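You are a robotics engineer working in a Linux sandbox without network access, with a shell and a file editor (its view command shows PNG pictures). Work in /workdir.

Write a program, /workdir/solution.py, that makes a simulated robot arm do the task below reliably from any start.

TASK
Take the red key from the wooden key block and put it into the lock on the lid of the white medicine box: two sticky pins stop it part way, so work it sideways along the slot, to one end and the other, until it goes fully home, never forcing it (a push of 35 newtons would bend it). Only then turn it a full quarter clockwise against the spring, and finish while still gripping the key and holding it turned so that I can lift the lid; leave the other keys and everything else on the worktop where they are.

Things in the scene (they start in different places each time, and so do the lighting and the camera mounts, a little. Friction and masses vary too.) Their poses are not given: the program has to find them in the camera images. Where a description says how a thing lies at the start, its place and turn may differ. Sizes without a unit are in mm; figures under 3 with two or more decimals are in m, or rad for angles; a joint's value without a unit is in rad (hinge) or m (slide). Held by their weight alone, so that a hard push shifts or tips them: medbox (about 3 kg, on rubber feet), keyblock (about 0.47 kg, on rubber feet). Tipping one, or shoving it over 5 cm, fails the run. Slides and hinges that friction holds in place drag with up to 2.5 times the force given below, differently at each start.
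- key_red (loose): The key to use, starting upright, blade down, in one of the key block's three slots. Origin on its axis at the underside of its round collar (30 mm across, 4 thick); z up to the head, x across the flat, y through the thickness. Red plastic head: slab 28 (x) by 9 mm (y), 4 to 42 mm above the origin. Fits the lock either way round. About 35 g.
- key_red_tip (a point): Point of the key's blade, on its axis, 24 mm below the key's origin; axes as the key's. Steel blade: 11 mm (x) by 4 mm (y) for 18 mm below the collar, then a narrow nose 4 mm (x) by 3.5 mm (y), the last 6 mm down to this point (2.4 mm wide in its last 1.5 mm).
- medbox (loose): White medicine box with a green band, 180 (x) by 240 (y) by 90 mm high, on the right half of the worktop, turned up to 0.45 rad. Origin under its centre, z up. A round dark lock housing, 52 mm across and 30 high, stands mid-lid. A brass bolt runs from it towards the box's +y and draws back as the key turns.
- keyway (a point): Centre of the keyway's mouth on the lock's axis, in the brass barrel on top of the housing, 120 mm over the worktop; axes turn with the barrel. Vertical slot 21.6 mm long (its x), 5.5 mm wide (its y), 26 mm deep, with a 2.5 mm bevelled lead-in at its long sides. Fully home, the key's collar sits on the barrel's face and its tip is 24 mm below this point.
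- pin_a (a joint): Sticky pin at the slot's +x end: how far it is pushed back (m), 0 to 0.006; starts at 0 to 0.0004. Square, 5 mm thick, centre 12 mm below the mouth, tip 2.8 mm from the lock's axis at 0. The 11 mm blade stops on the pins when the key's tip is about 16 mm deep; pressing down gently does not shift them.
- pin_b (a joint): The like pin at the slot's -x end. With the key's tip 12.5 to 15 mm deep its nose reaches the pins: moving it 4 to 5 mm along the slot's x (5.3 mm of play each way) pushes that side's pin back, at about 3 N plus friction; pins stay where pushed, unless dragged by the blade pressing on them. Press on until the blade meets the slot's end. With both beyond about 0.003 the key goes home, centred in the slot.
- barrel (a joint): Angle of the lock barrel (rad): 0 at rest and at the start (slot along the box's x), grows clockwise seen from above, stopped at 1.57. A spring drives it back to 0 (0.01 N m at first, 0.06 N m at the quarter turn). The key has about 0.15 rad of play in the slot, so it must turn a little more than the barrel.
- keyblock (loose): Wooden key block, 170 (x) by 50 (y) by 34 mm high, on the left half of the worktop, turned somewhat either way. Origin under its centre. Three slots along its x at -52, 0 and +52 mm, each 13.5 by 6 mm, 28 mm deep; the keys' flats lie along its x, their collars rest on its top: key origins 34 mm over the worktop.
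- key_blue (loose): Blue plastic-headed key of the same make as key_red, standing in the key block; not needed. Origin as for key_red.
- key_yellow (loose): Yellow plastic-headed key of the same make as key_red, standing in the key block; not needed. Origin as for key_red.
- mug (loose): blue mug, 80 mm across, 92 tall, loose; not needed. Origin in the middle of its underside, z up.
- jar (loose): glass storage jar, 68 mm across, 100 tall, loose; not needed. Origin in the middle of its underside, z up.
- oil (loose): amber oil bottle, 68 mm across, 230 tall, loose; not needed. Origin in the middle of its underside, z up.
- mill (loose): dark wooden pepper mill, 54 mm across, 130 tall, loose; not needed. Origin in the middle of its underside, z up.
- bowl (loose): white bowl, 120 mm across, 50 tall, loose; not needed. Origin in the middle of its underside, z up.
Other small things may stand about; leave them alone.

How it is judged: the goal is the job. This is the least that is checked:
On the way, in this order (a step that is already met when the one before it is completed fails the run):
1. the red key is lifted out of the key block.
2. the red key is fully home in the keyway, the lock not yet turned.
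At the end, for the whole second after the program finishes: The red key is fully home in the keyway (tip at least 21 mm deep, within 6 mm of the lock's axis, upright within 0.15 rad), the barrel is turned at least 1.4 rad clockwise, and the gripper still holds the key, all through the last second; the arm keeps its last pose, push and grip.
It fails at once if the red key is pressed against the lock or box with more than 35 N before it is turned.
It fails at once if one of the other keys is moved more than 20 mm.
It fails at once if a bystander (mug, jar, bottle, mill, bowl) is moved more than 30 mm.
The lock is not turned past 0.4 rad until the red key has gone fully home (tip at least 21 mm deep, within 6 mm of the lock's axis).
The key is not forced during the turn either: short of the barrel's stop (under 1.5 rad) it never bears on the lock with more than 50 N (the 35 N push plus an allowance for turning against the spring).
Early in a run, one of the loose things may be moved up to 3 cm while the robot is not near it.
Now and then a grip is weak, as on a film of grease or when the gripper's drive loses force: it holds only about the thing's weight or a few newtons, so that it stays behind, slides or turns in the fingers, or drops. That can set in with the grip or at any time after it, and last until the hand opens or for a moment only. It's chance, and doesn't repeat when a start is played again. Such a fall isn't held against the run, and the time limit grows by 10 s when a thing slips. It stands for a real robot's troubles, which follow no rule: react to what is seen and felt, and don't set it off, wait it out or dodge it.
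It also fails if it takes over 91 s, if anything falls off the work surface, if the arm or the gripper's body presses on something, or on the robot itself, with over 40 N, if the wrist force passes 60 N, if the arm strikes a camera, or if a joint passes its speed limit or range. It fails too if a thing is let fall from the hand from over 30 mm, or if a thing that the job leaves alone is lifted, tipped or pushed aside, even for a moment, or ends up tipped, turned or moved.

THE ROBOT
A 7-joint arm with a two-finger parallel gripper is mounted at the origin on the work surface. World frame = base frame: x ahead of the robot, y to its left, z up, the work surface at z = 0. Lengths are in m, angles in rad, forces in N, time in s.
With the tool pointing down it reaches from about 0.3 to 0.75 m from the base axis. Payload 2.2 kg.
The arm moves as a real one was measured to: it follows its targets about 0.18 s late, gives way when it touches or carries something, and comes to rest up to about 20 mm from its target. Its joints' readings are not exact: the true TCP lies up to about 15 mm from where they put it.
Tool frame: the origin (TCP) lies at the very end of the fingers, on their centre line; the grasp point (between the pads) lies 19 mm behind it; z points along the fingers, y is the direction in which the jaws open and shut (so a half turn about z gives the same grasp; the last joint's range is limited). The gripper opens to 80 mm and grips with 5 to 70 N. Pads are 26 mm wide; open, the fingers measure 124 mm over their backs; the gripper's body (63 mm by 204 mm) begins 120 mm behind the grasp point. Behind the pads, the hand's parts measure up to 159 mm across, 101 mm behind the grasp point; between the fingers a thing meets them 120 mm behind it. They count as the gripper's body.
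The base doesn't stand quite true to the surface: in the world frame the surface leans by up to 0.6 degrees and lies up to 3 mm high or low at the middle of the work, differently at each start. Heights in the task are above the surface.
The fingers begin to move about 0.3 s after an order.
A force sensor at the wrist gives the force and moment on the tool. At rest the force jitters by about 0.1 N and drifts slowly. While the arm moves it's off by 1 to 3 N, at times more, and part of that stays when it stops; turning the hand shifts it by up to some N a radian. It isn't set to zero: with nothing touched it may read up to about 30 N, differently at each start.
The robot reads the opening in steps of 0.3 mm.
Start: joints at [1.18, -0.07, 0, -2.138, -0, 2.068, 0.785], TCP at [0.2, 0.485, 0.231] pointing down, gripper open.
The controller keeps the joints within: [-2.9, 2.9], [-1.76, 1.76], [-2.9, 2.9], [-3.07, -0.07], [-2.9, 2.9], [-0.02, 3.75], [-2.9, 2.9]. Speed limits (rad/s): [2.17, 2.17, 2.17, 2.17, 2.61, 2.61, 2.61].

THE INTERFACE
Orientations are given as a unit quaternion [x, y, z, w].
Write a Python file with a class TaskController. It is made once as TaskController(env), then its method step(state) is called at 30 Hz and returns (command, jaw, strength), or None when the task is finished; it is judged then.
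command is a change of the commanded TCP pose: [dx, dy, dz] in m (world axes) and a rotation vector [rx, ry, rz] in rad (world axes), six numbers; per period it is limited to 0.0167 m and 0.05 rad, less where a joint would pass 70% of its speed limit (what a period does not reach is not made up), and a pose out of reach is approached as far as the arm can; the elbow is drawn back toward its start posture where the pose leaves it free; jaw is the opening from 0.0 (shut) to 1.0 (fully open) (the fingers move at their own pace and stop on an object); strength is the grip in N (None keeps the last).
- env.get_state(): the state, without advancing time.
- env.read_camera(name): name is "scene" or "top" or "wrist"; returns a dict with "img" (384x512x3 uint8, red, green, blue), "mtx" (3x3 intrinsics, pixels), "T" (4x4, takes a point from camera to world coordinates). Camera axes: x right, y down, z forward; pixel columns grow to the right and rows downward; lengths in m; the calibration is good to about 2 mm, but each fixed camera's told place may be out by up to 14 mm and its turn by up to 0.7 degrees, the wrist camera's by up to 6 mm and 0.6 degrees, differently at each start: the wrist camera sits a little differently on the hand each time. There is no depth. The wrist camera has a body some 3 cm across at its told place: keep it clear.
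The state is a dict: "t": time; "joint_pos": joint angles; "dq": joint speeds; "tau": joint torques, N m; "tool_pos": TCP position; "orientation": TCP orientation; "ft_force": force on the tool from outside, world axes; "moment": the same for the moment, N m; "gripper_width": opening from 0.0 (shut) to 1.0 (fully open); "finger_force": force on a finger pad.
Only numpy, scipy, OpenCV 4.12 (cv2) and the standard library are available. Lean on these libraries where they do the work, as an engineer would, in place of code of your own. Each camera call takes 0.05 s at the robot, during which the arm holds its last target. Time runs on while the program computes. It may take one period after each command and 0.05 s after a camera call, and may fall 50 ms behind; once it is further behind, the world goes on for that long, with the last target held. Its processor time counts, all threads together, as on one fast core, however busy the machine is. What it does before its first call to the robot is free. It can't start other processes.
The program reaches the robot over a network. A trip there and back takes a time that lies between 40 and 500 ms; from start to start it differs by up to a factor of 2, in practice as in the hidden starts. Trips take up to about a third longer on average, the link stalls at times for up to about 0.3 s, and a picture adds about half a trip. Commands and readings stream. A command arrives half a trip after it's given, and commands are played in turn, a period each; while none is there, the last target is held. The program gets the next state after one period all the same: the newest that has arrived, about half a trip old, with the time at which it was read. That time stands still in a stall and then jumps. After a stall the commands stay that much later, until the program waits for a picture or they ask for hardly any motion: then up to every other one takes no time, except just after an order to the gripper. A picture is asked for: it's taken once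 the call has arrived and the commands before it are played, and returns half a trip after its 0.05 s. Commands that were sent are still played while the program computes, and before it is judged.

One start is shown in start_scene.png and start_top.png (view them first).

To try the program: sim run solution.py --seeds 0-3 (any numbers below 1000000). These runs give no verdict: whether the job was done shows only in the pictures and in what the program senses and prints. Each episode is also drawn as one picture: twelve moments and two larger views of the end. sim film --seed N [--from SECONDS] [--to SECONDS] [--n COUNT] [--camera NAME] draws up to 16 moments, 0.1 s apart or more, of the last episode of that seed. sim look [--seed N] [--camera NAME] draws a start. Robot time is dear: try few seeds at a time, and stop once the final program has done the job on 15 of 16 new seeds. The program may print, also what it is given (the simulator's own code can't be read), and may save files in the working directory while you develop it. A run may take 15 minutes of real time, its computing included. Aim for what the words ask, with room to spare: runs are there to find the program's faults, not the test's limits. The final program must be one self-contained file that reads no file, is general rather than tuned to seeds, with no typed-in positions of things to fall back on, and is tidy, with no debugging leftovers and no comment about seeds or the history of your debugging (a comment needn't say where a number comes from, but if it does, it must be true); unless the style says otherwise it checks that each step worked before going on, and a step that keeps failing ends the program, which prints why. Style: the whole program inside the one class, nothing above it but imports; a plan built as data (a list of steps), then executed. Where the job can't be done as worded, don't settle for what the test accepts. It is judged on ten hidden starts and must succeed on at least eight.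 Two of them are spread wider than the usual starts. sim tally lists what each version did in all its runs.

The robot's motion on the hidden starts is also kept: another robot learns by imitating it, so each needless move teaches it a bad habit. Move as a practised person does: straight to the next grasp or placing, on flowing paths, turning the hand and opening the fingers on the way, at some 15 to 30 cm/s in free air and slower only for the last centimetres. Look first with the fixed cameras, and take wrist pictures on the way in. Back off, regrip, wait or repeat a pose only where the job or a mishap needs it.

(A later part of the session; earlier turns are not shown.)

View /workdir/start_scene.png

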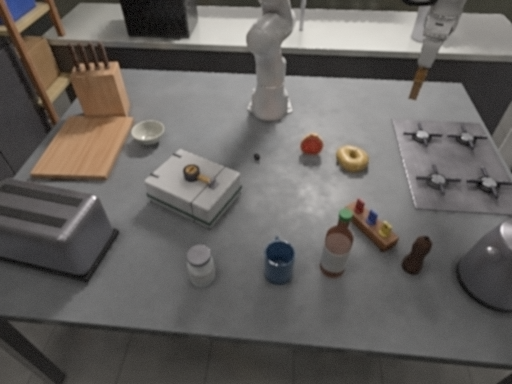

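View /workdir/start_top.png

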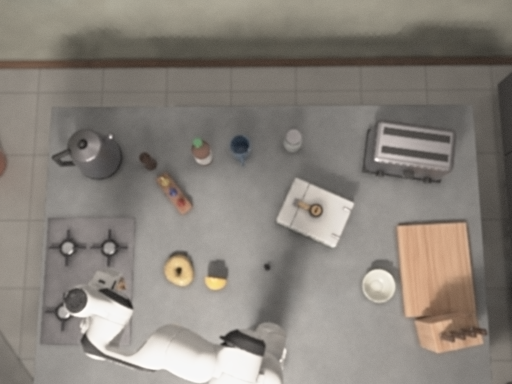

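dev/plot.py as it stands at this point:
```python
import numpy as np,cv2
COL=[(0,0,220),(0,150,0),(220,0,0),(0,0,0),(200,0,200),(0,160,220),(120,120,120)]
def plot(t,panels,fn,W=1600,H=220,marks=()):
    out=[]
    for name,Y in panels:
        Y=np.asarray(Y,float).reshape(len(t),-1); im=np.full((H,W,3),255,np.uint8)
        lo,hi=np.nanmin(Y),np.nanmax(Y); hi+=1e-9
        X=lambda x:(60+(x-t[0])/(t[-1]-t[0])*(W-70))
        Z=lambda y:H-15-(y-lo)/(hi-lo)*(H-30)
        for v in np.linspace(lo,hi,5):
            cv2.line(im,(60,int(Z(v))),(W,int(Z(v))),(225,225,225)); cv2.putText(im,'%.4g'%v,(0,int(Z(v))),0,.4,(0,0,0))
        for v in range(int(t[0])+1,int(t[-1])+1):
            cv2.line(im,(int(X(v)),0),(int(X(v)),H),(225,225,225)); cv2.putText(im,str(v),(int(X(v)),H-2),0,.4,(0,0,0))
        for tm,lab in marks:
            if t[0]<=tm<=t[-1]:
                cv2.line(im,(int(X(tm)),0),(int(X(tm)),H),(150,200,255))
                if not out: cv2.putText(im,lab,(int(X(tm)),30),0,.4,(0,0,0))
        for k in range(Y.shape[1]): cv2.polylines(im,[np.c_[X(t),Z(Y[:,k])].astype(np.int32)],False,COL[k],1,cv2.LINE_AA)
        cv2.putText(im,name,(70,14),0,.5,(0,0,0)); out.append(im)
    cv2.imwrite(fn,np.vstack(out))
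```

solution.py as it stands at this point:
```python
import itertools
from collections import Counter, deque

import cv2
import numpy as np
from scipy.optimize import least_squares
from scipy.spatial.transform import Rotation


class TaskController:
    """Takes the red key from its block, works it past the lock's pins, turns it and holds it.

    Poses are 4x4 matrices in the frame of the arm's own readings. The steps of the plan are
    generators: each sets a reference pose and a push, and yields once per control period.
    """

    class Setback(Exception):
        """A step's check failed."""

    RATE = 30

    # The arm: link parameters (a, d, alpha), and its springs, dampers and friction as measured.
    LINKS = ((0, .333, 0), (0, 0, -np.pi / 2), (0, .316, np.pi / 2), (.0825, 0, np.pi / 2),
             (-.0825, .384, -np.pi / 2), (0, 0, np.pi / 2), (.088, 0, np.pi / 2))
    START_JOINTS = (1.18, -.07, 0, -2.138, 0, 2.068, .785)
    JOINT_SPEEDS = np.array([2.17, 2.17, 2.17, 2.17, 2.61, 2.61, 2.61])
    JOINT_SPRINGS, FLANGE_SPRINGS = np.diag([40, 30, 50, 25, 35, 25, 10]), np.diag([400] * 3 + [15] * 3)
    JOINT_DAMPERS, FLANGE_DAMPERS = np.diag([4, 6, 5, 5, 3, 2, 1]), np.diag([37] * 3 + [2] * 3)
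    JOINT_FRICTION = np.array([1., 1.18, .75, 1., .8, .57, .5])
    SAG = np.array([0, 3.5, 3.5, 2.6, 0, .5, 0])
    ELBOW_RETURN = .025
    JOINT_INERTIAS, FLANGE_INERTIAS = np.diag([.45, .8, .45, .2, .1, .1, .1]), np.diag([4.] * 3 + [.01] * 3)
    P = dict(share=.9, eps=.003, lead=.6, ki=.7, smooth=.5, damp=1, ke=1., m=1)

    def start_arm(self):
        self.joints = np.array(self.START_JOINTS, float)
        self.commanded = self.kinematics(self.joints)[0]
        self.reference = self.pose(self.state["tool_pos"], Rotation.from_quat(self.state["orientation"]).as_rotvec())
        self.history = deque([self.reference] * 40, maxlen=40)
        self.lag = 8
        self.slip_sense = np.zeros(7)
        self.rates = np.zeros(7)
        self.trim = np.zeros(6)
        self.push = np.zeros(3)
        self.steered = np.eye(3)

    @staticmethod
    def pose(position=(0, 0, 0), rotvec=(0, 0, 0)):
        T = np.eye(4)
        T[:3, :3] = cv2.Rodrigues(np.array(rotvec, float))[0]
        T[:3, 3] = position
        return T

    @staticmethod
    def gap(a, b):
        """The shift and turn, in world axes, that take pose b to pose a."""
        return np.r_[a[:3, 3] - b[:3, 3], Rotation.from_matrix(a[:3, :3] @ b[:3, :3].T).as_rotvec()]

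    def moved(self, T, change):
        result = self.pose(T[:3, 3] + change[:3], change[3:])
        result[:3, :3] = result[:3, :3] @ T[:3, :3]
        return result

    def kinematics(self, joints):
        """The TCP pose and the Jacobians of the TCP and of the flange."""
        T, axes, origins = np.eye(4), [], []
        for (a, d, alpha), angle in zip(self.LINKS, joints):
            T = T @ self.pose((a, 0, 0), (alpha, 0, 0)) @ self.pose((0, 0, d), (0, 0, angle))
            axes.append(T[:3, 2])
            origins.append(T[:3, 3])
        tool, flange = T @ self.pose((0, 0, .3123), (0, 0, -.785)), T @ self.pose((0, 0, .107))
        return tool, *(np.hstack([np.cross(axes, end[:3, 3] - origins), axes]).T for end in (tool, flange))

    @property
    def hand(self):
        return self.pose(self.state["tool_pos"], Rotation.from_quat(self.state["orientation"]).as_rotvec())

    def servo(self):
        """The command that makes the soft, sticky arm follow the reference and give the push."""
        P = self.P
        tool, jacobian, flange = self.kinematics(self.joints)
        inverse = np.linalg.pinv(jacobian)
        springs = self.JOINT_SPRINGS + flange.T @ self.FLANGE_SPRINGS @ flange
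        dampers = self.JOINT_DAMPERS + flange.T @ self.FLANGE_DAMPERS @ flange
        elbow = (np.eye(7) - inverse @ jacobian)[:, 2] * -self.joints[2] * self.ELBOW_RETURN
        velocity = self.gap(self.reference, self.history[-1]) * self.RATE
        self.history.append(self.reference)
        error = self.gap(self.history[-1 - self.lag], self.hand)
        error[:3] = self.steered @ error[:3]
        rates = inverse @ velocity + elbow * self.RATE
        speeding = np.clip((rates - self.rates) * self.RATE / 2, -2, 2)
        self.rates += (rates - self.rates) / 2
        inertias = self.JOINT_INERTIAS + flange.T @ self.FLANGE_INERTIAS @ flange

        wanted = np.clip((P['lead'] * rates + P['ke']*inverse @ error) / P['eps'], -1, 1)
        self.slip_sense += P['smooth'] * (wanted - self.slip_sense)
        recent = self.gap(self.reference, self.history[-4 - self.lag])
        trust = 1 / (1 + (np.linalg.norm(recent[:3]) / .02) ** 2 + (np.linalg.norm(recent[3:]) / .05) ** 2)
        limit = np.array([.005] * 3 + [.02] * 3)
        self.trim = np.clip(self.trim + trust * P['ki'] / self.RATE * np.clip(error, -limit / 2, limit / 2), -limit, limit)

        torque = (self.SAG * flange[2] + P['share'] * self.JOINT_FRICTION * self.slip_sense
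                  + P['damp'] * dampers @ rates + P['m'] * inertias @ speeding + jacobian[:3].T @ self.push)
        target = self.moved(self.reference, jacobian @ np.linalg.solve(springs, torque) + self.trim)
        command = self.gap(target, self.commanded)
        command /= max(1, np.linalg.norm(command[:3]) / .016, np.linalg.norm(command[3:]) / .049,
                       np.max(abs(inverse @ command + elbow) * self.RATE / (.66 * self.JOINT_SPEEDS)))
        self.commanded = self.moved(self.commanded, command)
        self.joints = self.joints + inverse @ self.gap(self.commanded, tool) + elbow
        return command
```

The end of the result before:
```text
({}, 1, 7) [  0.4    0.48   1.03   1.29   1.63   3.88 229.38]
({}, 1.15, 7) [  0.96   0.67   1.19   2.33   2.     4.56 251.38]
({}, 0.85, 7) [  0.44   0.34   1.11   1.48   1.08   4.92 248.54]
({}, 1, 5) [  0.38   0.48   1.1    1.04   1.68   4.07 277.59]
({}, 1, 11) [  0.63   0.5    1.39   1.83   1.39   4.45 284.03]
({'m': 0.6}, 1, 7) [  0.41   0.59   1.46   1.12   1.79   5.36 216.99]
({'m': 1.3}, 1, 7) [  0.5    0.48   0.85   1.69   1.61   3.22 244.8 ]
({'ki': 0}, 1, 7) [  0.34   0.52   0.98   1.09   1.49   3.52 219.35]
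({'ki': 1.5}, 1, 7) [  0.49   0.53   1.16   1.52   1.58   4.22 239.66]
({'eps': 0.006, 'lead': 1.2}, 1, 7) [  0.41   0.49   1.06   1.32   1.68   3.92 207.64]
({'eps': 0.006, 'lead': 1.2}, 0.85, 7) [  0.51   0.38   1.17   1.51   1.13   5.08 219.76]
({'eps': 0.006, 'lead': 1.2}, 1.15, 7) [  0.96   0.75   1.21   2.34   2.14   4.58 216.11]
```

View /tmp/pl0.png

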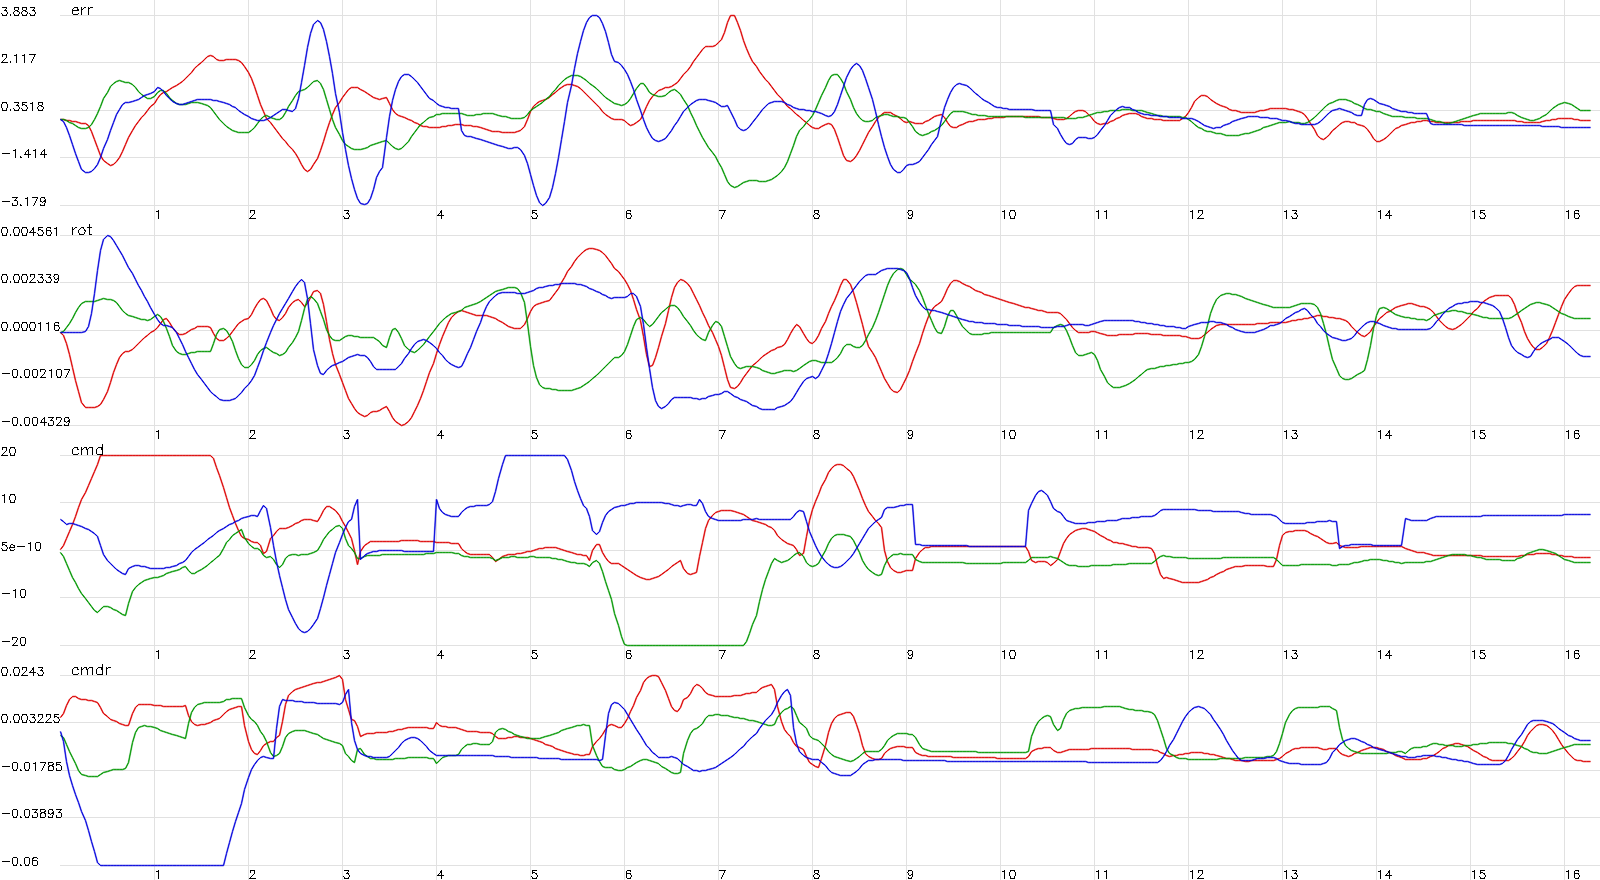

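```bash
cd /workdir; cat > solution.py <<'E'
import itertools
from collections import Counter, deque

import cv2
import numpy as np
from numpy.linalg import inv, norm
from scipy.optimize import least_squares
from scipy.spatial.transform import Rotation


class TaskController:
    """Takes the red key from its block, works it past the lock's pins, turns it and holds it.

    Poses are 4x4 matrices in the frame of the arm's own readings. The steps of the plan are
    generators: each sets a reference pose and a push, and yields once per control period.
    """

    class Setback(Exception):
        """A step's check failed: why, and the step to go on from."""

    RATE = 30
    TRIES = 4

    # The arm: link parameters (a, d, alpha), and a model of how it follows its targets.
    LINKS = ((0, .333, 0), (0, 0, -np.pi / 2), (0, .316, np.pi / 2), (.0825, 0, np.pi / 2),
             (-.0825, .384, -np.pi / 2), (0, 0, np.pi / 2), (.088, 0, np.pi / 2))
    START_JOINTS = (1.18, -.07, 0, -2.138, 0, 2.068, .785)
    JOINT_SPEEDS = np.array([2.17, 2.17, 2.17, 2.17, 2.61, 2.61, 2.61])
    WRIST_RANGE = 2.84
    SPRINGS = np.diag([40, 30, 50, 25, 35, 25, 10]), np.diag([400] * 3 + [15] * 3)  # joints, flange
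    DAMPERS = np.diag([4, 6, 5, 5, 3, 2, 1]), np.diag([37] * 3 + [2] * 3)
    INERTIAS = np.diag([.5, .9, .5, .2, .1, .1, .1]), np.diag([4.5] * 3 + [.01] * 3)
    FRICTION = .9 * np.array([1., 1.18, .75, 1., .8, .57, .5])
    SAG = np.array([0, 3.5, 3.5, 2.6, 0, .5, 0])
    ELBOW_RETURN = .025

    # The hand
    FULL_OPENING, APPROACH_OPENING = .08, .023
    GRIP = 60

    # The key and the lock
    BLADE, COLLAR, HEAD_THICKNESS = .024, .004, .009
    BLOCK_TOP, LOCK_TOP = .034, .12
    PIN_STOP, PLAY = .0155, .0053
    KEY_TURN = 1.57 + .15

    def __init__(self, env):
        self.env = env
        self.plan = [
            ("survey", self.survey),
            ("reach for the key", self.reach_for_key),
            ("grasp the key", self.grasp_key),
            ("carry it to the lock", self.carry_key),
            ("line it up", self.line_up),
            ("lower it onto the pins", self.lower_onto_pins),
            ("push the pins back", self.push_pins_back),
            ("press it home", self.press_home),
            ("turn it", self.turn_key),
        ]
        self.collar = self.cylinder(.015, .0005, .0035)
        self.head = self.slab((-.0137, .0137), (-.0042, .0042), (.002, .042), .003)
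        self.barrel = self.cylinder(.017, 0)

        self.joints = np.array(self.START_JOINTS, float)
        self.commanded = self.kinematics(self.joints)[0]
        self.rates, self.sliding = np.zeros(7), np.zeros(7)
        self.error, self.trim = np.zeros(6), np.zeros(6)
        self.push, self.steered = np.zeros(3), np.eye(3)
        self.opening = self.FULL_OPENING
        self.held = self.pose((0, 0, self.COLLAR), (np.pi, 0, 0))

        self.state = env.get_state()
        self.readings = deque([self.state], maxlen=3)
        self.reference = self.hand
        self.history = deque([self.reference] * 40, maxlen=40)
        self.lag = 8
        self.tare()
        self.program = self.execute()

    def step(self, state):
        fresh = state["t"] > self.state["t"]
        self.state = state
        if fresh:
            self.readings.append(state)
        if next(self.program, "finished") == "finished":
            return None
        return self.servo(fresh), self.opening / self.FULL_OPENING, self.GRIP

    def execute(self):
        """Runs the plan, going back to the step that a setback names."""
        names = [name for name, _ in self.plan]
        failures, index = Counter(), 0
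        while index < len(self.plan):
            name, action = self.plan[index]
            try:
                yield from action()
                index += 1
            except self.Setback as setback:
                reason, resume = setback.args
                failures[name] += 1
                if resume is None or failures[name] == self.TRIES:
                    print(f"Giving up at '{name}': {reason}.")
                    return
                print(f"Setback at '{name}': {reason}; going on from '{resume}'.")
                index = names.index(resume)
        print("The key is home, turned and held.")

    # ------------------------------------------------------------------ the steps

    def survey(self):
        """Finds the key and the box roughly from above, and where the wrist camera sits."""
        asked = self.state["t"]
        top, wrist = self.picture("top"), self.picture("wrist")
        self.lag = int(np.clip((self.state["t"] - asked) / 2 * self.RATE, 3, 20))
        self.key, self.lock = self.find_key_block(top), self.find_box(top)
        self.find_wrist_camera(wrist)
        yield

    def reach_for_key(self):
        self.opening = self.APPROACH_OPENING
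        view = self.key @ self.pose((-.025, 0, .11))
        change = self.gap(view, self.aim)
        seconds = self.travel_time(change)
        yield from self.follow([(change * (1, 1, 0, 1, 1, 1), 0, seconds),
                                (change * (0, 0, 1, 0, 0, 0), .25 * seconds, .75 * seconds)])
        seen, share = self.see_key(self.picture("wrist"), self.key)
        if share < .6:
            raise self.Setback("the key is not in view", "survey")
        self.lock[:2, 3] += np.clip(seen[:2, 3] - self.key[:2, 3], -.025, .025)
        self.key = seen

    def grasp_key(self):
        """Comes down astride the head until the fingertips rest on the collar, and closes."""
        change = self.gap(self.key, self.aim)
        self.tare()
        self.steered = np.diag([1., 1., 0.])
        blocked = yield from self.follow([(change * (1, 1, 0, 1, 1, 1), 0, .8),
                                          (self.lift(change[2] + .016), 0, 1.25),
                                          (self.lift(-.019), .7, 1.05)], lambda: self.force[2] > 10)
        self.opening = 0
        yield from self.wait(2, lambda: self.state["finger_force"] > .5 * self.GRIP)
        if blocked or not self.holding:
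            raise self.Setback("the fingers missed the key", None)
        self.anchor(np.eye(3))

    def carry_key(self):
        view = self.lock @ self.pose((-.03, 0, self.BLADE + .035))
        change = self.gap(view, self.aim)
        seconds = self.travel_time(change)
        self.steered = np.eye(3)
        lost = yield from self.follow([(self.lift(change[2]), 0, 1.35), (change * (1, 1, 0, 1, 1, 1), .55, seconds)],
                                      lambda: not self.holding)
        if lost:
            raise self.Setback("the key has left the fingers", None)

    def line_up(self):
        picture = self.picture("wrist")
        self.see_held_key(picture)
        self.see_lock(picture, rough=True)
        change = self.gap(self.in_lock(0, -.007), self.aim)
        yield from self.follow([(change * (1, 1, 0, 1, 1, 1), 0, .8), (self.lift(change[2]), .1, .85)])
        picture = self.picture("wrist")
        self.see_held_key(picture)
        self.see_lock(picture, rough=False)

    def lower_onto_pins(self):
        self.tare()
        change = self.gap(self.in_lock(0, self.PIN_STOP + .006), self.aim)
        self.steered = np.diag([1., 1., 0.])
        yield from self.follow([(change * (1, 1, 0, 1, 1, 1), 0, .4), (self.lift(change[2]), 0, 1.8)],
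                               lambda: self.force[2] > 4)
        yield from self.wait(.2)
        if self.tip[2] < .013:
            raise self.Setback("stopped early", None)
        self.stop = self.tip

    def push_pins_back(self):
        along = self.lock[:3, 0]
        self.anchor(np.eye(3))
        self.steered = np.diag([0., 0., 1.])
        yield from self.follow([(self.lift(.0018), 0, .3)])
        self.ends = []
        for side in (1, -1):
            start, before = self.aim, self.push
            goal = self.in_lock(self.stop[0] + side * self.PLAY, self.stop[2] - .0018, self.stop[1])
            change = self.gap(goal, start)
            for t in np.arange(1, 2.5 * self.RATE) / self.RATE:
                self.aim = self.moved(start, change * self.ease(t / .8))
                self.push = before * (1 - self.ease(t / .3)) + side * along * min(10 * t, 12)
                yield
                if t > .8 and -side * self.force @ along > 9.5:
                    break
            self.ends.append(self.tip[0])

    def press_home(self):
        centre = np.mean(self.ends)
        before = self.push
        change = self.gap(self.in_lock(centre, self.stop[2] - .0018, self.stop[1]), self.aim)
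        for k, _ in enumerate(self.follow([(change, 0, .7), (self.lift(-.016), .6, 1.1)], lambda: self.force[2] > 7)):
            self.push = before * (1 - self.ease(k / 9))
            if k == 10:
                self.steered = np.eye(3) - np.outer(self.lock[:3, 1], self.lock[:3, 1]) - np.diag([0, 0, 1])
            yield
        yield from self.wait(.2)
        self.see_held_key(self.picture("wrist"))
        if self.tip[2] < .021:
            raise self.Setback("the key is not home", None)

    def turn_key(self):
        self.anchor(np.eye(3))
        self.steered = np.zeros((3, 3))
        self.push = np.array([0, 0, -4.])
        self.zero_moment = self.mean("moment")
        yield from self.follow([(np.r_[0, 0, 0, 0, 0, -self.KEY_TURN + .1], 0, 2.2), (np.r_[0, 0, 0, 0, 0, -.16], 1.6, 1.6)],
                               lambda: self.twist > .3)
        yield from self.wait(.5)
        self.picture("wrist")

    # ------------------------------------------------------------------ what is felt

    @property
    def hand(self):
        return self.pose(self.state["tool_pos"], Rotation.from_quat(self.state["orientation"]).as_rotvec())

    @property
    def tip(self):
        """The key's tip: along the slot, across it, and deep."""
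        return (inv(self.lock) @ self.hand @ self.held @ (0, 0, -self.BLADE, 1))[:3] * (1, 1, -1)

    @property
    def holding(self):
        return abs(self.state["gripper_width"] * self.FULL_OPENING - self.HEAD_THICKNESS) < .004

    @property
    def force(self):
        return self.mean("ft_force") - self.zero_force

    @property
    def twist(self):
        return (self.mean("moment") - self.zero_moment)[2]

    def mean(self, name):
        return np.mean([reading[name] for reading in self.readings], axis=0)

    def tare(self):
        self.zero_force, self.zero_moment = self.mean("ft_force"), self.mean("moment")

    # ------------------------------------------------------------------ motion

    @property
    def aim(self):
        """The reference pose of the key in the hand."""
        return self.reference @ self.held

    @aim.setter
    def aim(self, pose):
        self.reference = pose @ inv(self.held)

    def in_lock(self, along, depth, across=0.):
        """The pose of the upright key with its tip at this place in the keyway."""
        return self.lock @ self.pose((along, across, self.BLADE - depth))

    @staticmethod
    def lift(height):
        return np.array([0, 0, height, 0, 0, 0])

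    @staticmethod
    def ease(u):
        u = min(max(u, 0), 1)
        return u ** 3 * (10 - 15 * u + 6 * u * u)

    @staticmethod
    def travel_time(change):
        return max(.5 + norm(change[:3]) / .25, .2 + norm(change[3:]) / .8)

    def follow(self, strokes, until=lambda: False):
        """Plays overlapping strokes (change, start, duration); returns whether `until` cut them short."""
        origin = self.aim
        for period in range(1, int(np.ceil(max(start + span for _, start, span in strokes) * self.RATE)) + 1):
            if until():
                return True
            t = period / self.RATE
            self.aim = self.moved(origin, sum(change * self.ease((t - start) / span) for change, start, span in strokes))
            yield
        return False

    def wait(self, seconds, until=lambda: False):
        return (yield from self.follow([(np.zeros(6), 0, seconds)], until))

    def anchor(self, axes):
        """Puts the reference where the hand is, in the directions that `axes` projects onto."""
        self.reference = self.moved(self.reference, np.r_[axes @ self.gap(self.hand, self.reference)[:3], 0, 0, 0])
        self.history.extend([self.reference] * self.history.maxlen)

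    def servo(self, fresh):
        """The command that makes the soft, sticky arm follow the reference and give the push."""
        tool, jacobian, flange = self.kinematics(self.joints)
        inverse = np.linalg.pinv(jacobian)
        springs, dampers, inertias = (at_joints + flange.T @ at_flange @ flange
                                      for at_joints, at_flange in (self.SPRINGS, self.DAMPERS, self.INERTIAS))
        elbow = (np.eye(7) - inverse @ jacobian)[:, 2] * -self.joints[2] * self.ELBOW_RETURN
        rates = (inverse @ self.gap(self.reference, self.history[-1]) + elbow) * self.RATE
        speeding = np.clip((rates - self.rates) * self.RATE / 2, -2, 2)
        self.rates += (rates - self.rates) / 2
        self.history.append(self.reference)

        if fresh:
            self.error = self.gap(self.history[-1 - self.lag], self.hand)
            self.error[:3] = self.steered @ self.error[:3]
            lately = self.gap(self.reference, self.history[-4 - self.lag])
            calm = 1 / (1 + (norm(lately[:3]) / .02) ** 2 + (norm(lately[3:]) / .05) ** 2)
            limit = np.array([.004] * 3 + [.015] * 3)
            self.trim += .7 * calm / self.RATE * np.clip(self.error, -limit / 2, limit / 2)
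            self.trim = np.clip(self.trim, -limit, limit)
        self.sliding += (np.clip(rates / .005 + inverse @ self.error / .004, -1, 1) - self.sliding) / 2

        lever = (self.aim @ (0, 0, -self.BLADE / 2, 1))[:3] - self.reference[:3, 3]
        torque = (self.SAG * flange[2] + self.FRICTION * self.sliding + dampers @ rates + inertias @ speeding
                  + jacobian.T @ np.r_[self.push, np.cross(lever, self.push)])
        target = self.moved(self.reference, jacobian @ np.linalg.solve(springs, torque) + self.trim)
        command = self.gap(target, self.commanded)
        command /= max(1, norm(command[:3]) / .016, norm(command[3:]) / .049,
                       np.max(abs(inverse @ command + elbow) * self.RATE / (.66 * self.JOINT_SPEEDS)))
        self.commanded = self.moved(self.commanded, command)
        self.joints = self.joints + inverse @ self.gap(self.commanded, tool) + elbow
        return command

    def kinematics(self, joints):
        """The TCP pose and the Jacobians of the TCP and of the flange."""
        T, axes, origins = np.eye(4), [], []
        for (a, d, alpha), angle in zip(self.LINKS, joints):
            T = T @ self.pose((a, 0, 0), (alpha, 0, 0)) @ self.pose((0, 0, d), (0, 0, angle))
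            axes.append(T[:3, 2])
            origins.append(T[:3, 3])
        tool, flange = T @ self.pose((0, 0, .3123), (0, 0, -.785)), T @ self.pose((0, 0, .107))
        return tool, *(np.hstack([np.cross(axes, end[:3, 3] - origins), axes]).T for end in (tool, flange))

    # ------------------------------------------------------------------ the view from above

    def picture(self, camera):
        picture = self.env.read_camera(camera)
        self.state = self.env.get_state()
        self.readings.append(self.state)
        self.history.extend([self.reference] * self.history.maxlen)
        return picture

    def plan_view(self, picture, corner, size, height, cell):
        """Lab colours of a grid of points on a level plane, and the points."""
        i, j = np.mgrid[:int(size[0] / cell), :int(size[1] / cell)]
        points = np.dstack([corner[0] + i * cell, corner[1] + j * cell, np.full(i.shape, height)])
        colours = self.sample(picture["img"], self.pixels(picture["mtx"], inv(picture["T"]), points))
        return cv2.cvtColor(colours.astype(np.float32) / 255, cv2.COLOR_RGB2Lab), points

    @staticmethod
    def best_rectangle(field, cell, half, margin, yaws):
        """Contrast, cell and turn of the rectangle that stands out most from its surroundings."""
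        reach = int((np.hypot(*half) + 1.5 * margin) / cell)
        x, y = np.mgrid[-reach:reach + 1, -reach:reach + 1] * cell
        found = []
        for yaw in yaws:
            c, s = np.cos(yaw), np.sin(yaw)
            outside = np.maximum(abs(c * x + s * y) - half[0], abs(c * y - s * x) - half[1])
            core = np.clip(.5 - outside / cell, 0, 1)
            rim = np.clip(.5 - (outside - margin) / cell, 0, 1) - core
            _, contrast, _, at = cv2.minMaxLoc(cv2.filter2D(field, -1, core / core.sum() - rim / rim.sum()))
            found.append((contrast, at[::-1], yaw))
        return max(found)

    def find_key_block(self, picture):
        """The red key's rough pose: the reddest slot of the coloured 170 by 50 mm bar."""
        lab, points = self.plan_view(picture, (.2, -.12), (.64, .68), .04, .004)
        chroma = lab[..., 1:] - np.median(lab[..., 1:], axis=(0, 1))
        coloured = np.clip(norm(chroma, axis=2) / 14, 0, 1)
        contrast, at, yaw = self.best_rectangle(coloured, .004, (.085, .025), .015, np.arange(-1.5, 1.6, .1))
        if contrast < .35:
            raise self.Setback("the key block is not to be seen", "survey")
        slots = np.outer((-.052, 0, .052), (np.cos(yaw), np.sin(yaw)))
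        redness = self.sample(cv2.GaussianBlur(chroma[..., 0], (0, 0), 1.5), (at + slots / .004)[None, :, ::-1])
        return self.pose((*points[at][:2] + slots[np.argmax(redness)], self.BLOCK_TOP), (0, 0, yaw))

    def find_box(self, picture):
        """The keyway's rough pose: the middle of the bright 180 by 240 mm lid."""
        lab, points = self.plan_view(picture, (.2, -.6), (.7, .8), .09, .005)
        bright = np.clip((lab[..., 0] - np.median(lab[..., 0])) / 15, 0, 1)
        contrast, at, yaw = self.best_rectangle(bright, .005, (.09, .12), .02, np.arange(-.9, .91, .075))
        if contrast < .25:
            raise self.Setback("the box is not to be seen", "survey")
        return self.pose((*points[at][:2], self.LOCK_TOP), (0, 0, yaw))

    # ------------------------------------------------------------------ the view from the wrist

    def find_wrist_camera(self, picture):
        """Corrects the wrist camera's told place by where it sees the fingers."""
        r, g, b = self.channels(picture)
        warmth = (r - b) / (r + g + b + 30)
        brown = np.clip((warmth - np.median(warmth[::4, ::4])) / .08, 0, 1)
        told = inv(picture["T"]) @ self.hand
        self.hand_in_camera, share = self.fit(picture, brown, told, [(finger, False) for finger in self.fingers()],
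                                              (.01, .01, .01, 0, 0, 0), 20)
        self.camera_fix = told @ inv(self.hand_in_camera)
        if share < .35:
            raise self.Setback("the fingers are not to be seen", "survey")

    def redness(self, picture):
        r, g, b = self.channels(picture)
        return np.clip(r - 2 * g + b, 0, None) / 80

    def see_key(self, picture, guess):
        camera = picture["T"] @ self.camera_fix
        fingers = self.cover(picture, self.hand_in_camera, self.fingers(), 3)
        seen, share = self.fit(picture, self.redness(picture), inv(camera) @ guess,
                               [(self.collar, fingers, self.head), (self.head, fingers, self.collar)],
                               (.05, .05, .02, 0, 0, .05), 130)
        return camera @ seen, share

    def see_held_key(self, picture):
        far, near = self.fingers()
        both = self.cover(picture, self.hand_in_camera, [far, near], 2)
        one = self.cover(picture, self.hand_in_camera, [near], 0)
        seen, share = self.fit(picture, self.redness(picture), self.hand_in_camera @ self.held,
                               [(self.collar, both, self.head), (self.head, one, self.collar)],
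                               (.01, .002, .002, 0, .002, 0), 0)
        self.held = inv(self.hand_in_camera) @ seen

    def see_lock(self, picture, rough):
        camera = picture["T"] @ self.camera_fix
        r, _, b = self.channels(picture)
        hidden = (self.cover(picture, self.hand_in_camera, self.fingers(), 3)
                  | self.cover(picture, self.hand_in_camera @ self.held, [self.collar, self.head], 3))
        brass = np.clip(r - b, 0, 60) / 60 * ~hidden
        seen = inv(camera) @ self.lock
        if rough:
            seen, _ = self.fit(picture, brass, seen, [(self.barrel, hidden)], (.05, .05, .02, 0, 0, 0), 150)
        seen, share = self.fit(picture, (2 * r - b) / 150, seen, [(self.barrel, hidden)],
                               (.01, .01, .02 if rough else .0003, 0, 0, 0), 0)
        if share < .7:
            raise self.Setback("the lock is not in view", None)
        if rough:
            angles, radii = np.meshgrid(np.arange(-.5, .5, .01), np.arange(.034, .07, .002))
            rays = np.dstack([-radii * np.sin(angles), radii * np.cos(angles), np.full(radii.shape, -.014)])
            profile = self.sample(brass, self.pixels(picture["mtx"], seen, rays)).mean(axis=0)
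            bolt = np.clip(profile - (profile.max() + profile.min()) / 2, 0, None)
            seen = seen @ self.pose(rotvec=(0, 0, np.average(angles[0], weights=bolt + 1e-9)))
        self.lock = camera @ seen

    def fit(self, picture, field, guess, parts, spread, search):
        """Moves a body's pose in the camera until its outline lies where `field` falls off.

        A part is (convex solid, mask of hidden pixels, solids of the body that overlap it);
        `spread` is how far the guess may be out along and about the body's axes, and `search`
        how many pixels. Returns the pose and the share of the outline that was matched.
        """
        mtx, spread = picture["mtx"], np.array(spread, float)
        free = spread > 0

        def placed(x):
            change = np.zeros(6)
            change[free] = x * spread[free]
            return start @ self.pose(change[:3], change[3:])

        def outline(T, masked=True):
            return np.vstack([self.outline(mtx, T, solid, self.cover(picture, T, others, 1) | (hidden & masked))
                              for solid, hidden, *others in parts])

        def misses(x):
            return np.sum((self.pixels(mtx, placed(x), rim[:, :3]) - edges) * rim[:, 3:], axis=1)

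        start, x = guess.copy(), np.zeros(free.sum())
        if search and len(rim := outline(guess, masked=False)):
            shift = self.best_shift(field, self.pixels(mtx, guess, rim[:, :3]), rim[:, 3:], search)
            start[:2, 3] += shift * start[2, 3] / mtx[0, 0]
        for reach in (5, 3, 2, 2):
            visible = outline(placed(x))
            if len(visible) < 20:
                return guess, 0.
            edges, found = self.nearest_edges(field, self.pixels(mtx, placed(x), visible[:, :3]), visible[:, 3:], reach)
            rim, edges = visible[found], edges[found]
            weights = 1 / np.hypot(1, 4 * misses(x) / reach) if reach < 5 else 1
            x = least_squares(lambda x: np.r_[weights * misses(x), x], x, method="lm").x
        return placed(x), np.sum(abs(misses(x)) < 1) / len(visible)

    def outline(self, mtx, T, solid, hidden):
        """Rows of (point of the solid, outward direction in the picture) along its visible outline."""
        corners = self.pixels(mtx, T, solid)
        ring = cv2.convexHull(corners.astype(np.float32), returnPoints=False)[:, 0]
        ring = np.r_[ring, ring[0]]
        sides = np.diff(corners[ring], axis=0)
        lengths = norm(sides, axis=1)
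        marks = np.r_[0, np.cumsum(lengths)]
        stations = np.arange(0, marks[-1], 1.5)
        side = np.searchsorted(marks, stations, side="right") - 1
        points = np.column_stack([np.interp(stations, marks, values) for values in solid[ring].T])
        u, v = np.round(self.pixels(mtx, T, points)).astype(int).T
        visible = (u > 3) & (u < hidden.shape[1] - 4) & (v > 3) & (v < hidden.shape[0] - 4)
        visible[visible] = ~hidden[v[visible], u[visible]]
        return np.c_[points, sides[side, ::-1] * (1, -1) / lengths[side, None]][visible]

    @staticmethod
    def best_shift(field, pixels, normals, search):
        """The shift at which `field` is most above, just inside an outline, what it is just outside."""
        low, high = pixels.min(axis=0).astype(int) - 4, pixels.max(axis=0).astype(int) + 5
        stencil = np.zeros((high - low)[::-1], np.float32)
        for sign in (1, -1):
            u, v = np.round(pixels - 2 * sign * normals - low).astype(int).T
            np.add.at(stencil, (v, u), sign)
        window = cv2.warpAffine(field.astype(np.float32), np.c_[np.eye(2), search - low], tuple(high - low + 2 * search),
                                borderMode=cv2.BORDER_REPLICATE)
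        return np.array(cv2.minMaxLoc(cv2.matchTemplate(window, stencil, cv2.TM_CCORR))[3]) - search

    def nearest_edges(self, field, pixels, normals, reach):
        """Where `field` falls most steeply along each normal, and whether that is a clear edge."""
        offsets = np.arange(-reach - 1, reach + 1.1, .5)
        profiles = self.sample(field, pixels[:, None] + offsets[:, None] * normals[:, None])
        falls = profiles[:, :-2] - profiles[:, 2:]
        steepest = np.argmax(falls[:, 1:-1], axis=1) + 1
        before, peak, after = (falls[np.arange(len(falls)), steepest + k] for k in (-1, 0, 1))
        offset = offsets[steepest + 1] + .25 * (after - before) / np.maximum(2 * peak - before - after, 1e-6)
        clear = (peak >= np.maximum(before, after)) & (peak > max(.35 * np.percentile(peak, 75), .04))
        return pixels + offset[:, None] * normals, clear

    def cover(self, picture, T, solids, margin):
        """The mask of the pixels that convex solids cover, widened by a margin."""
        mask = np.zeros(picture["img"].shape[:2], np.uint8)
        for solid in solids:
            cv2.fillConvexPoly(mask, cv2.convexHull(np.round(self.pixels(picture["mtx"], T, solid)).astype(np.int32)), 1)
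        return cv2.dilate(mask, np.ones((2 * margin + 1,) * 2, np.uint8)) > 0

    @staticmethod
    def channels(picture):
        return cv2.split(cv2.GaussianBlur(picture["img"].astype(np.float32), (0, 0), .7))

    @staticmethod
    def sample(image, pixels):
        return cv2.remap(image, pixels.astype(np.float32), None, cv2.INTER_LINEAR, borderMode=cv2.BORDER_REPLICATE)

    # ------------------------------------------------------------------ geometry

    def fingers(self):
        """The two fingers as wedges in the tool frame, the one further from the camera first."""
        half = self.state["gripper_width"] * self.FULL_OPENING / 2
        section = ((0, 0), (.0015, 0), (0, -.1), (.0505, -.1))
        return [np.array([(x, side * (half + y), z) for x in (-.0125, .0125) for y, z in section]) for side in (-1, 1)]

    @staticmethod
    def cylinder(radius, *heights):
        angles = np.linspace(0, 2 * np.pi, 48, endpoint=False)
        return np.array([(radius * np.cos(a), radius * np.sin(a), z) for z in heights for a in angles])

    @staticmethod
    def slab(xs, ys, zs, rounding):
        core = np.array(list(itertools.product(*[(low + rounding, high - rounding) for low, high in (xs, ys, zs)])))
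        ball = np.array([d for d in itertools.product((-1, 0, 1), repeat=3) if any(d)])
        return (core[:, None] + rounding * ball / norm(ball, axis=1, keepdims=True)).reshape(-1, 3)

    @staticmethod
    def pixels(mtx, T, points):
        rays = (points @ T[:3, :3].T + T[:3, 3]) @ mtx.T
        return rays[..., :2] / rays[..., 2:]

    @staticmethod
    def pose(position=(0, 0, 0), rotvec=(0, 0, 0)):
        T = np.eye(4)
        T[:3, :3] = cv2.Rodrigues(np.array(rotvec, float))[0]
        T[:3, 3] = position
        return T

    @staticmethod
    def gap(a, b):
        """The shift and turn, in world axes, that take pose b to pose a."""
        return np.r_[a[:3, 3] - b[:3, 3], Rotation.from_matrix(a[:3, :3] @ b[:3, :3].T).as_rotvec()]

    def moved(self, T, change):
        result = self.pose(T[:3, 3] + change[:3], change[3:])
        result[:3, :3] = result[:3, :3] @ T[:3, :3]
        return result
E
cat > dev/wrap.py <<'E'

import pickle, zlib, traceback
Base = TaskController
class TaskController(Base):
    def __init__(s, env):
        s.log=[]; s.pics=[]; s.marks=[]; s.fits=[]; s.id=None
        np.set_printoptions(precision=1,suppress=True,linewidth=150)
        super().__init__(env)
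        def wrap(name,fn):
            def g():
                s.marks.append((s.state['t'],name))
                try: yield from fn()
                finally:
                    if hasattr(s,'lock'): print('  %5.1f %-24s'%(s.state['t'],name),'tip',s.tip*1e3,'F',s.force,'w %.1f ff %.0f'%(s.state['gripper_width']*80,s.state['finger_force']),'held',s.gap(s.held,s.pose((0,0,0),(np.pi,0,0)))[[0,1,2,4]]*1e3)
                    s.save()
            return g
        s.plan=[(n,wrap(n,f)) for n,f in s.plan]
    def save(s):
        pass
    def picture(s,camera):
        p=super().picture(camera)
        if s.id is None: s.id=zlib.crc32(p['T'].tobytes()); print('ID',s.id)
        p['n']=len(s.pics); s.pics.append(dict(p,cam=camera,state=s.state,held=s.held.copy(),lock=getattr(s,'lock',np.eye(4)).copy(),key=getattr(s,'key',np.eye(4)).copy(),step=s.marks[-1][1]))
        return p
    def fit(s,picture,field,guess,parts,*a):
        T,q=super().fit(picture,field,guess,parts,*a); s.fits.append((picture['n'],T,q,[p[0] for p in parts])); return T,q
    def step(s,state):
        try: out=super().step(state)
        except Exception: traceback.print_exc(); print(traceback.format_exc()); out=None
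        if out is None:
            pickle.dump(dict(log=s.log,pics=s.pics,marks=s.marks,fits=s.fits,lock=s.lock,hic=s.hand_in_camera,fix=s.camera_fix,lag=s.lag),open(f'/workdir/data/r_{s.id}.pkl','wb'))
        else:
            s.log.append(dict(state,ref=s.reference,past=s.history[-1-s.lag],cmd=s.commanded,held=s.held,F=s.force,tw=s.twist,push=s.push,trim=s.trim.copy(),jc=s.joints,lock=s.lock.copy()))
        return out
E
cat > dev/run.sh <<'E'
#!/bin/bash
cd /workdir; cat solution.py dev/wrap.py $2 > dev/logged.py
sim run dev/logged.py --seeds $1 > /tmp/o.txt
python3 - <<'P'
import re,os
t=open('/tmp/o.txt').read()
for s,i in re.findall(r'seed (\d+): (?:(?!\nseed).)*?ID (\d+)',t,re.S):
    if os.path.exists(f'data/r_{i}.pkl'): os.replace(f'data/r_{i}.pkl',f'data/run_{s}.pkl')
P
grep -vE "^ +ID|printed:" /tmp/o.txt | sed 's/(forces smoothed.*limit)//'
E
chmod +x dev/run.sh
cat > dev/show.py <<'E'
import sys;sys.path[:0]=['dev','.']
import pickle
from plot import *
from solution import TaskController as TC
from scipy.spatial.transform import Rotation as R
c=TC.__new__(TC);inv=np.linalg.inv
d=pickle.load(open(f'data/run_{sys.argv[1]}.pkl','rb'));log=d['log']
t0=float(sys.argv[2]) if len(sys.argv)>2 else 0;t1=float(sys.argv[3]) if len(sys.argv)>3 else 200
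log=[l for l in log if t0<=l['t']<=t1]
g=lambda k:np.array([l[k] for l in log]);t=g('t');L=d['lock']
H=[c.pose(l['tool_pos'],R.from_quat(l['orientation']).as_rotvec()) for l in log]
tip=np.array([(inv(L)@h@l['held']@(0,0,-.024,1))[:3] for h,l in zip(H,log)])*1e3
rt=np.array([(inv(L)@l['past']@l['held']@(0,0,-.024,1))[:3] for l in log])*1e3
err=np.array([c.gap(h,l['past']) for h,l in zip(H,log)])
plot(t,[('err',(err[:,:3]*1e3).clip(-8,8)),('roterr',err[:,3:].clip(-.04,.04)),('tip xy',np.c_[tip[:,:2],rt[:,:2]].clip(-9,9)),('tip z',np.c_[tip[:,2],rt[:,2]].clip(-28,8)),('F',np.c_[g('F')@L[:3,:3],-g('push')@L[:3,0]]),('twist',g('tw')),('w,ff',np.c_[(g('gripper_width')*80).clip(0,25),g('finger_force')/4])],'/tmp/pl.png',H=190,marks=d['marks'])
ims=[]
for p in d['pics']:
    if p['cam']!='wrist' or p['n']<2: continue
    im=cv2.resize(p['img'][...,::-1],None,fx=2.5,fy=2.5,interpolation=cv2.INTER_CUBIC)
    for n,T,q,sol in d['fits']:
        if n!=p['n']: continue
        print(n,p['step'],'q %.2f'%q,((p['T']@d['fix']@T)[:3,3]*1e3).round(1))
        for s in sol:
            o=c.outline(p['mtx'],T,s,np.zeros((384,512),bool))
            for u in c.pixels(p['mtx'],T,o[::2,:3]): cv2.circle(im,tuple(int(v) for v in (u+.5)*2.5),1,(255,255,0),-1)
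    ims.append(im[150:850,250:850])
ims=ims[:12];ims+=[ims[0]*0]*(-len(ims)%3)
cv2.imwrite('/tmp/w.png',np.vstack([np.hstack(ims[i:i+3]) for i in range(0,len(ims),3)]))
E
dev/run.sh 0-1; python3 dev/show.py 0
```

```text
seed 0: ran (12.37 s, 0.23 s of it while the program computed)
  peaks : {'wrist_N': 7.2, 'joint_speed': 0.19}
        0.8 survey                   tip [-558.6  374.   -80. ] F [-0.  0. -0.] w 80.0 ff 0 held [0. 0. 4. 0.]
        2.9 reach for the key        tip [-264.5  303.    -0.7] F [ 0.7 -1.  -0.3] w 22.9 ff 0 held [0. 0. 4. 0.]
        5.3 grasp the key            tip [-243.2  314.4  100.8] F [-0.2 -0.2  4.8] w 7.0 ff 61 held [0. 0. 4. 0.]
        8.0 carry it to the lock     tip [-33.4   3.4 -34.8] F [-0.2 -0.9 -0.1] w 7.0 ff 61 held [0. 0. 4. 0.]
        9.6 line it up               tip [ 1.5  0.6 -6.4] F [ 0.4 -0.6 -0.4] w 7.0 ff 61 held [-0.3 -0.2  4.1 -0. ]
       10.9 lower it onto the pins   tip [1.2 0.2 8.4] F [ 0.1 -0.1  0.9] w 7.0 ff 61 held [-0.3 -0.2  4.1 -0. ]
    Giving up at 'lower it onto the pins': stopped early.
seed 1: ran (13.07 s, 0.2 s of it while the program computed)
  peaks : {'wrist_N': 5.02, 'joint_speed': 0.46}
        0.8 survey                   tip [-186.   674.8  -80. ] F [-0.  -0.   0.1] w 80.0 ff 0 held [0. 0. 4. 0.]
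        3.2 reach for the key        tip [ -4.5 425.8  -0.4] F [-0.4  0.2 -0.2] w 22.9 ff 0 held [0. 0. 4. 0.]
        5.7 grasp the key            tip [ 29.5 371.7 104.5] F [-0.6 -0.1  2. ] w 7.0 ff 50 held [0. 0. 4. 0.]
        8.3 carry it to the lock     tip [-28.8   6.1 -35.2] F [-0.3 -0.9  0.1] w 6.6 ff 60 held [0. 0. 4. 0.]
       10.0 line it up               tip [ 0.8 -2.5 -6.7] F [ 0.3 -0.3 -0.3] w 6.6 ff 60 held [-1.2  0.9  4.   0. ]
       11.6 lower it onto the pins   tip [ 0.8 -0.7 11.3] F [-1.1 -0.2  5.3] w 6.6 ff 60 held [-1.2  0.9  4.   0. ]
    Giving up at 'lower it onto the pins': stopped early.
seed 0 drawn, picture: /workdir/pics/film_27_0.png
seed 1 drawn, picture: /workdir/pics/film_27_1.png
2 run
2 reach for the key q 1.00 [455.9 290.2  40.5]
3 line it up q 0.41 [509.9 -84.7 178.9]
3 line it up q 1.00 [ 544.8 -117.8  123.1]
3 line it up q 1.00 [ 544.6 -117.7  120.9]
4 line it up q 0.51 [ 544.8 -117.4  151.3]
4 line it up q 0.85 [ 543.4 -117.6  120.9]
```

View /tmp/w.png

View /tmp/pl.png

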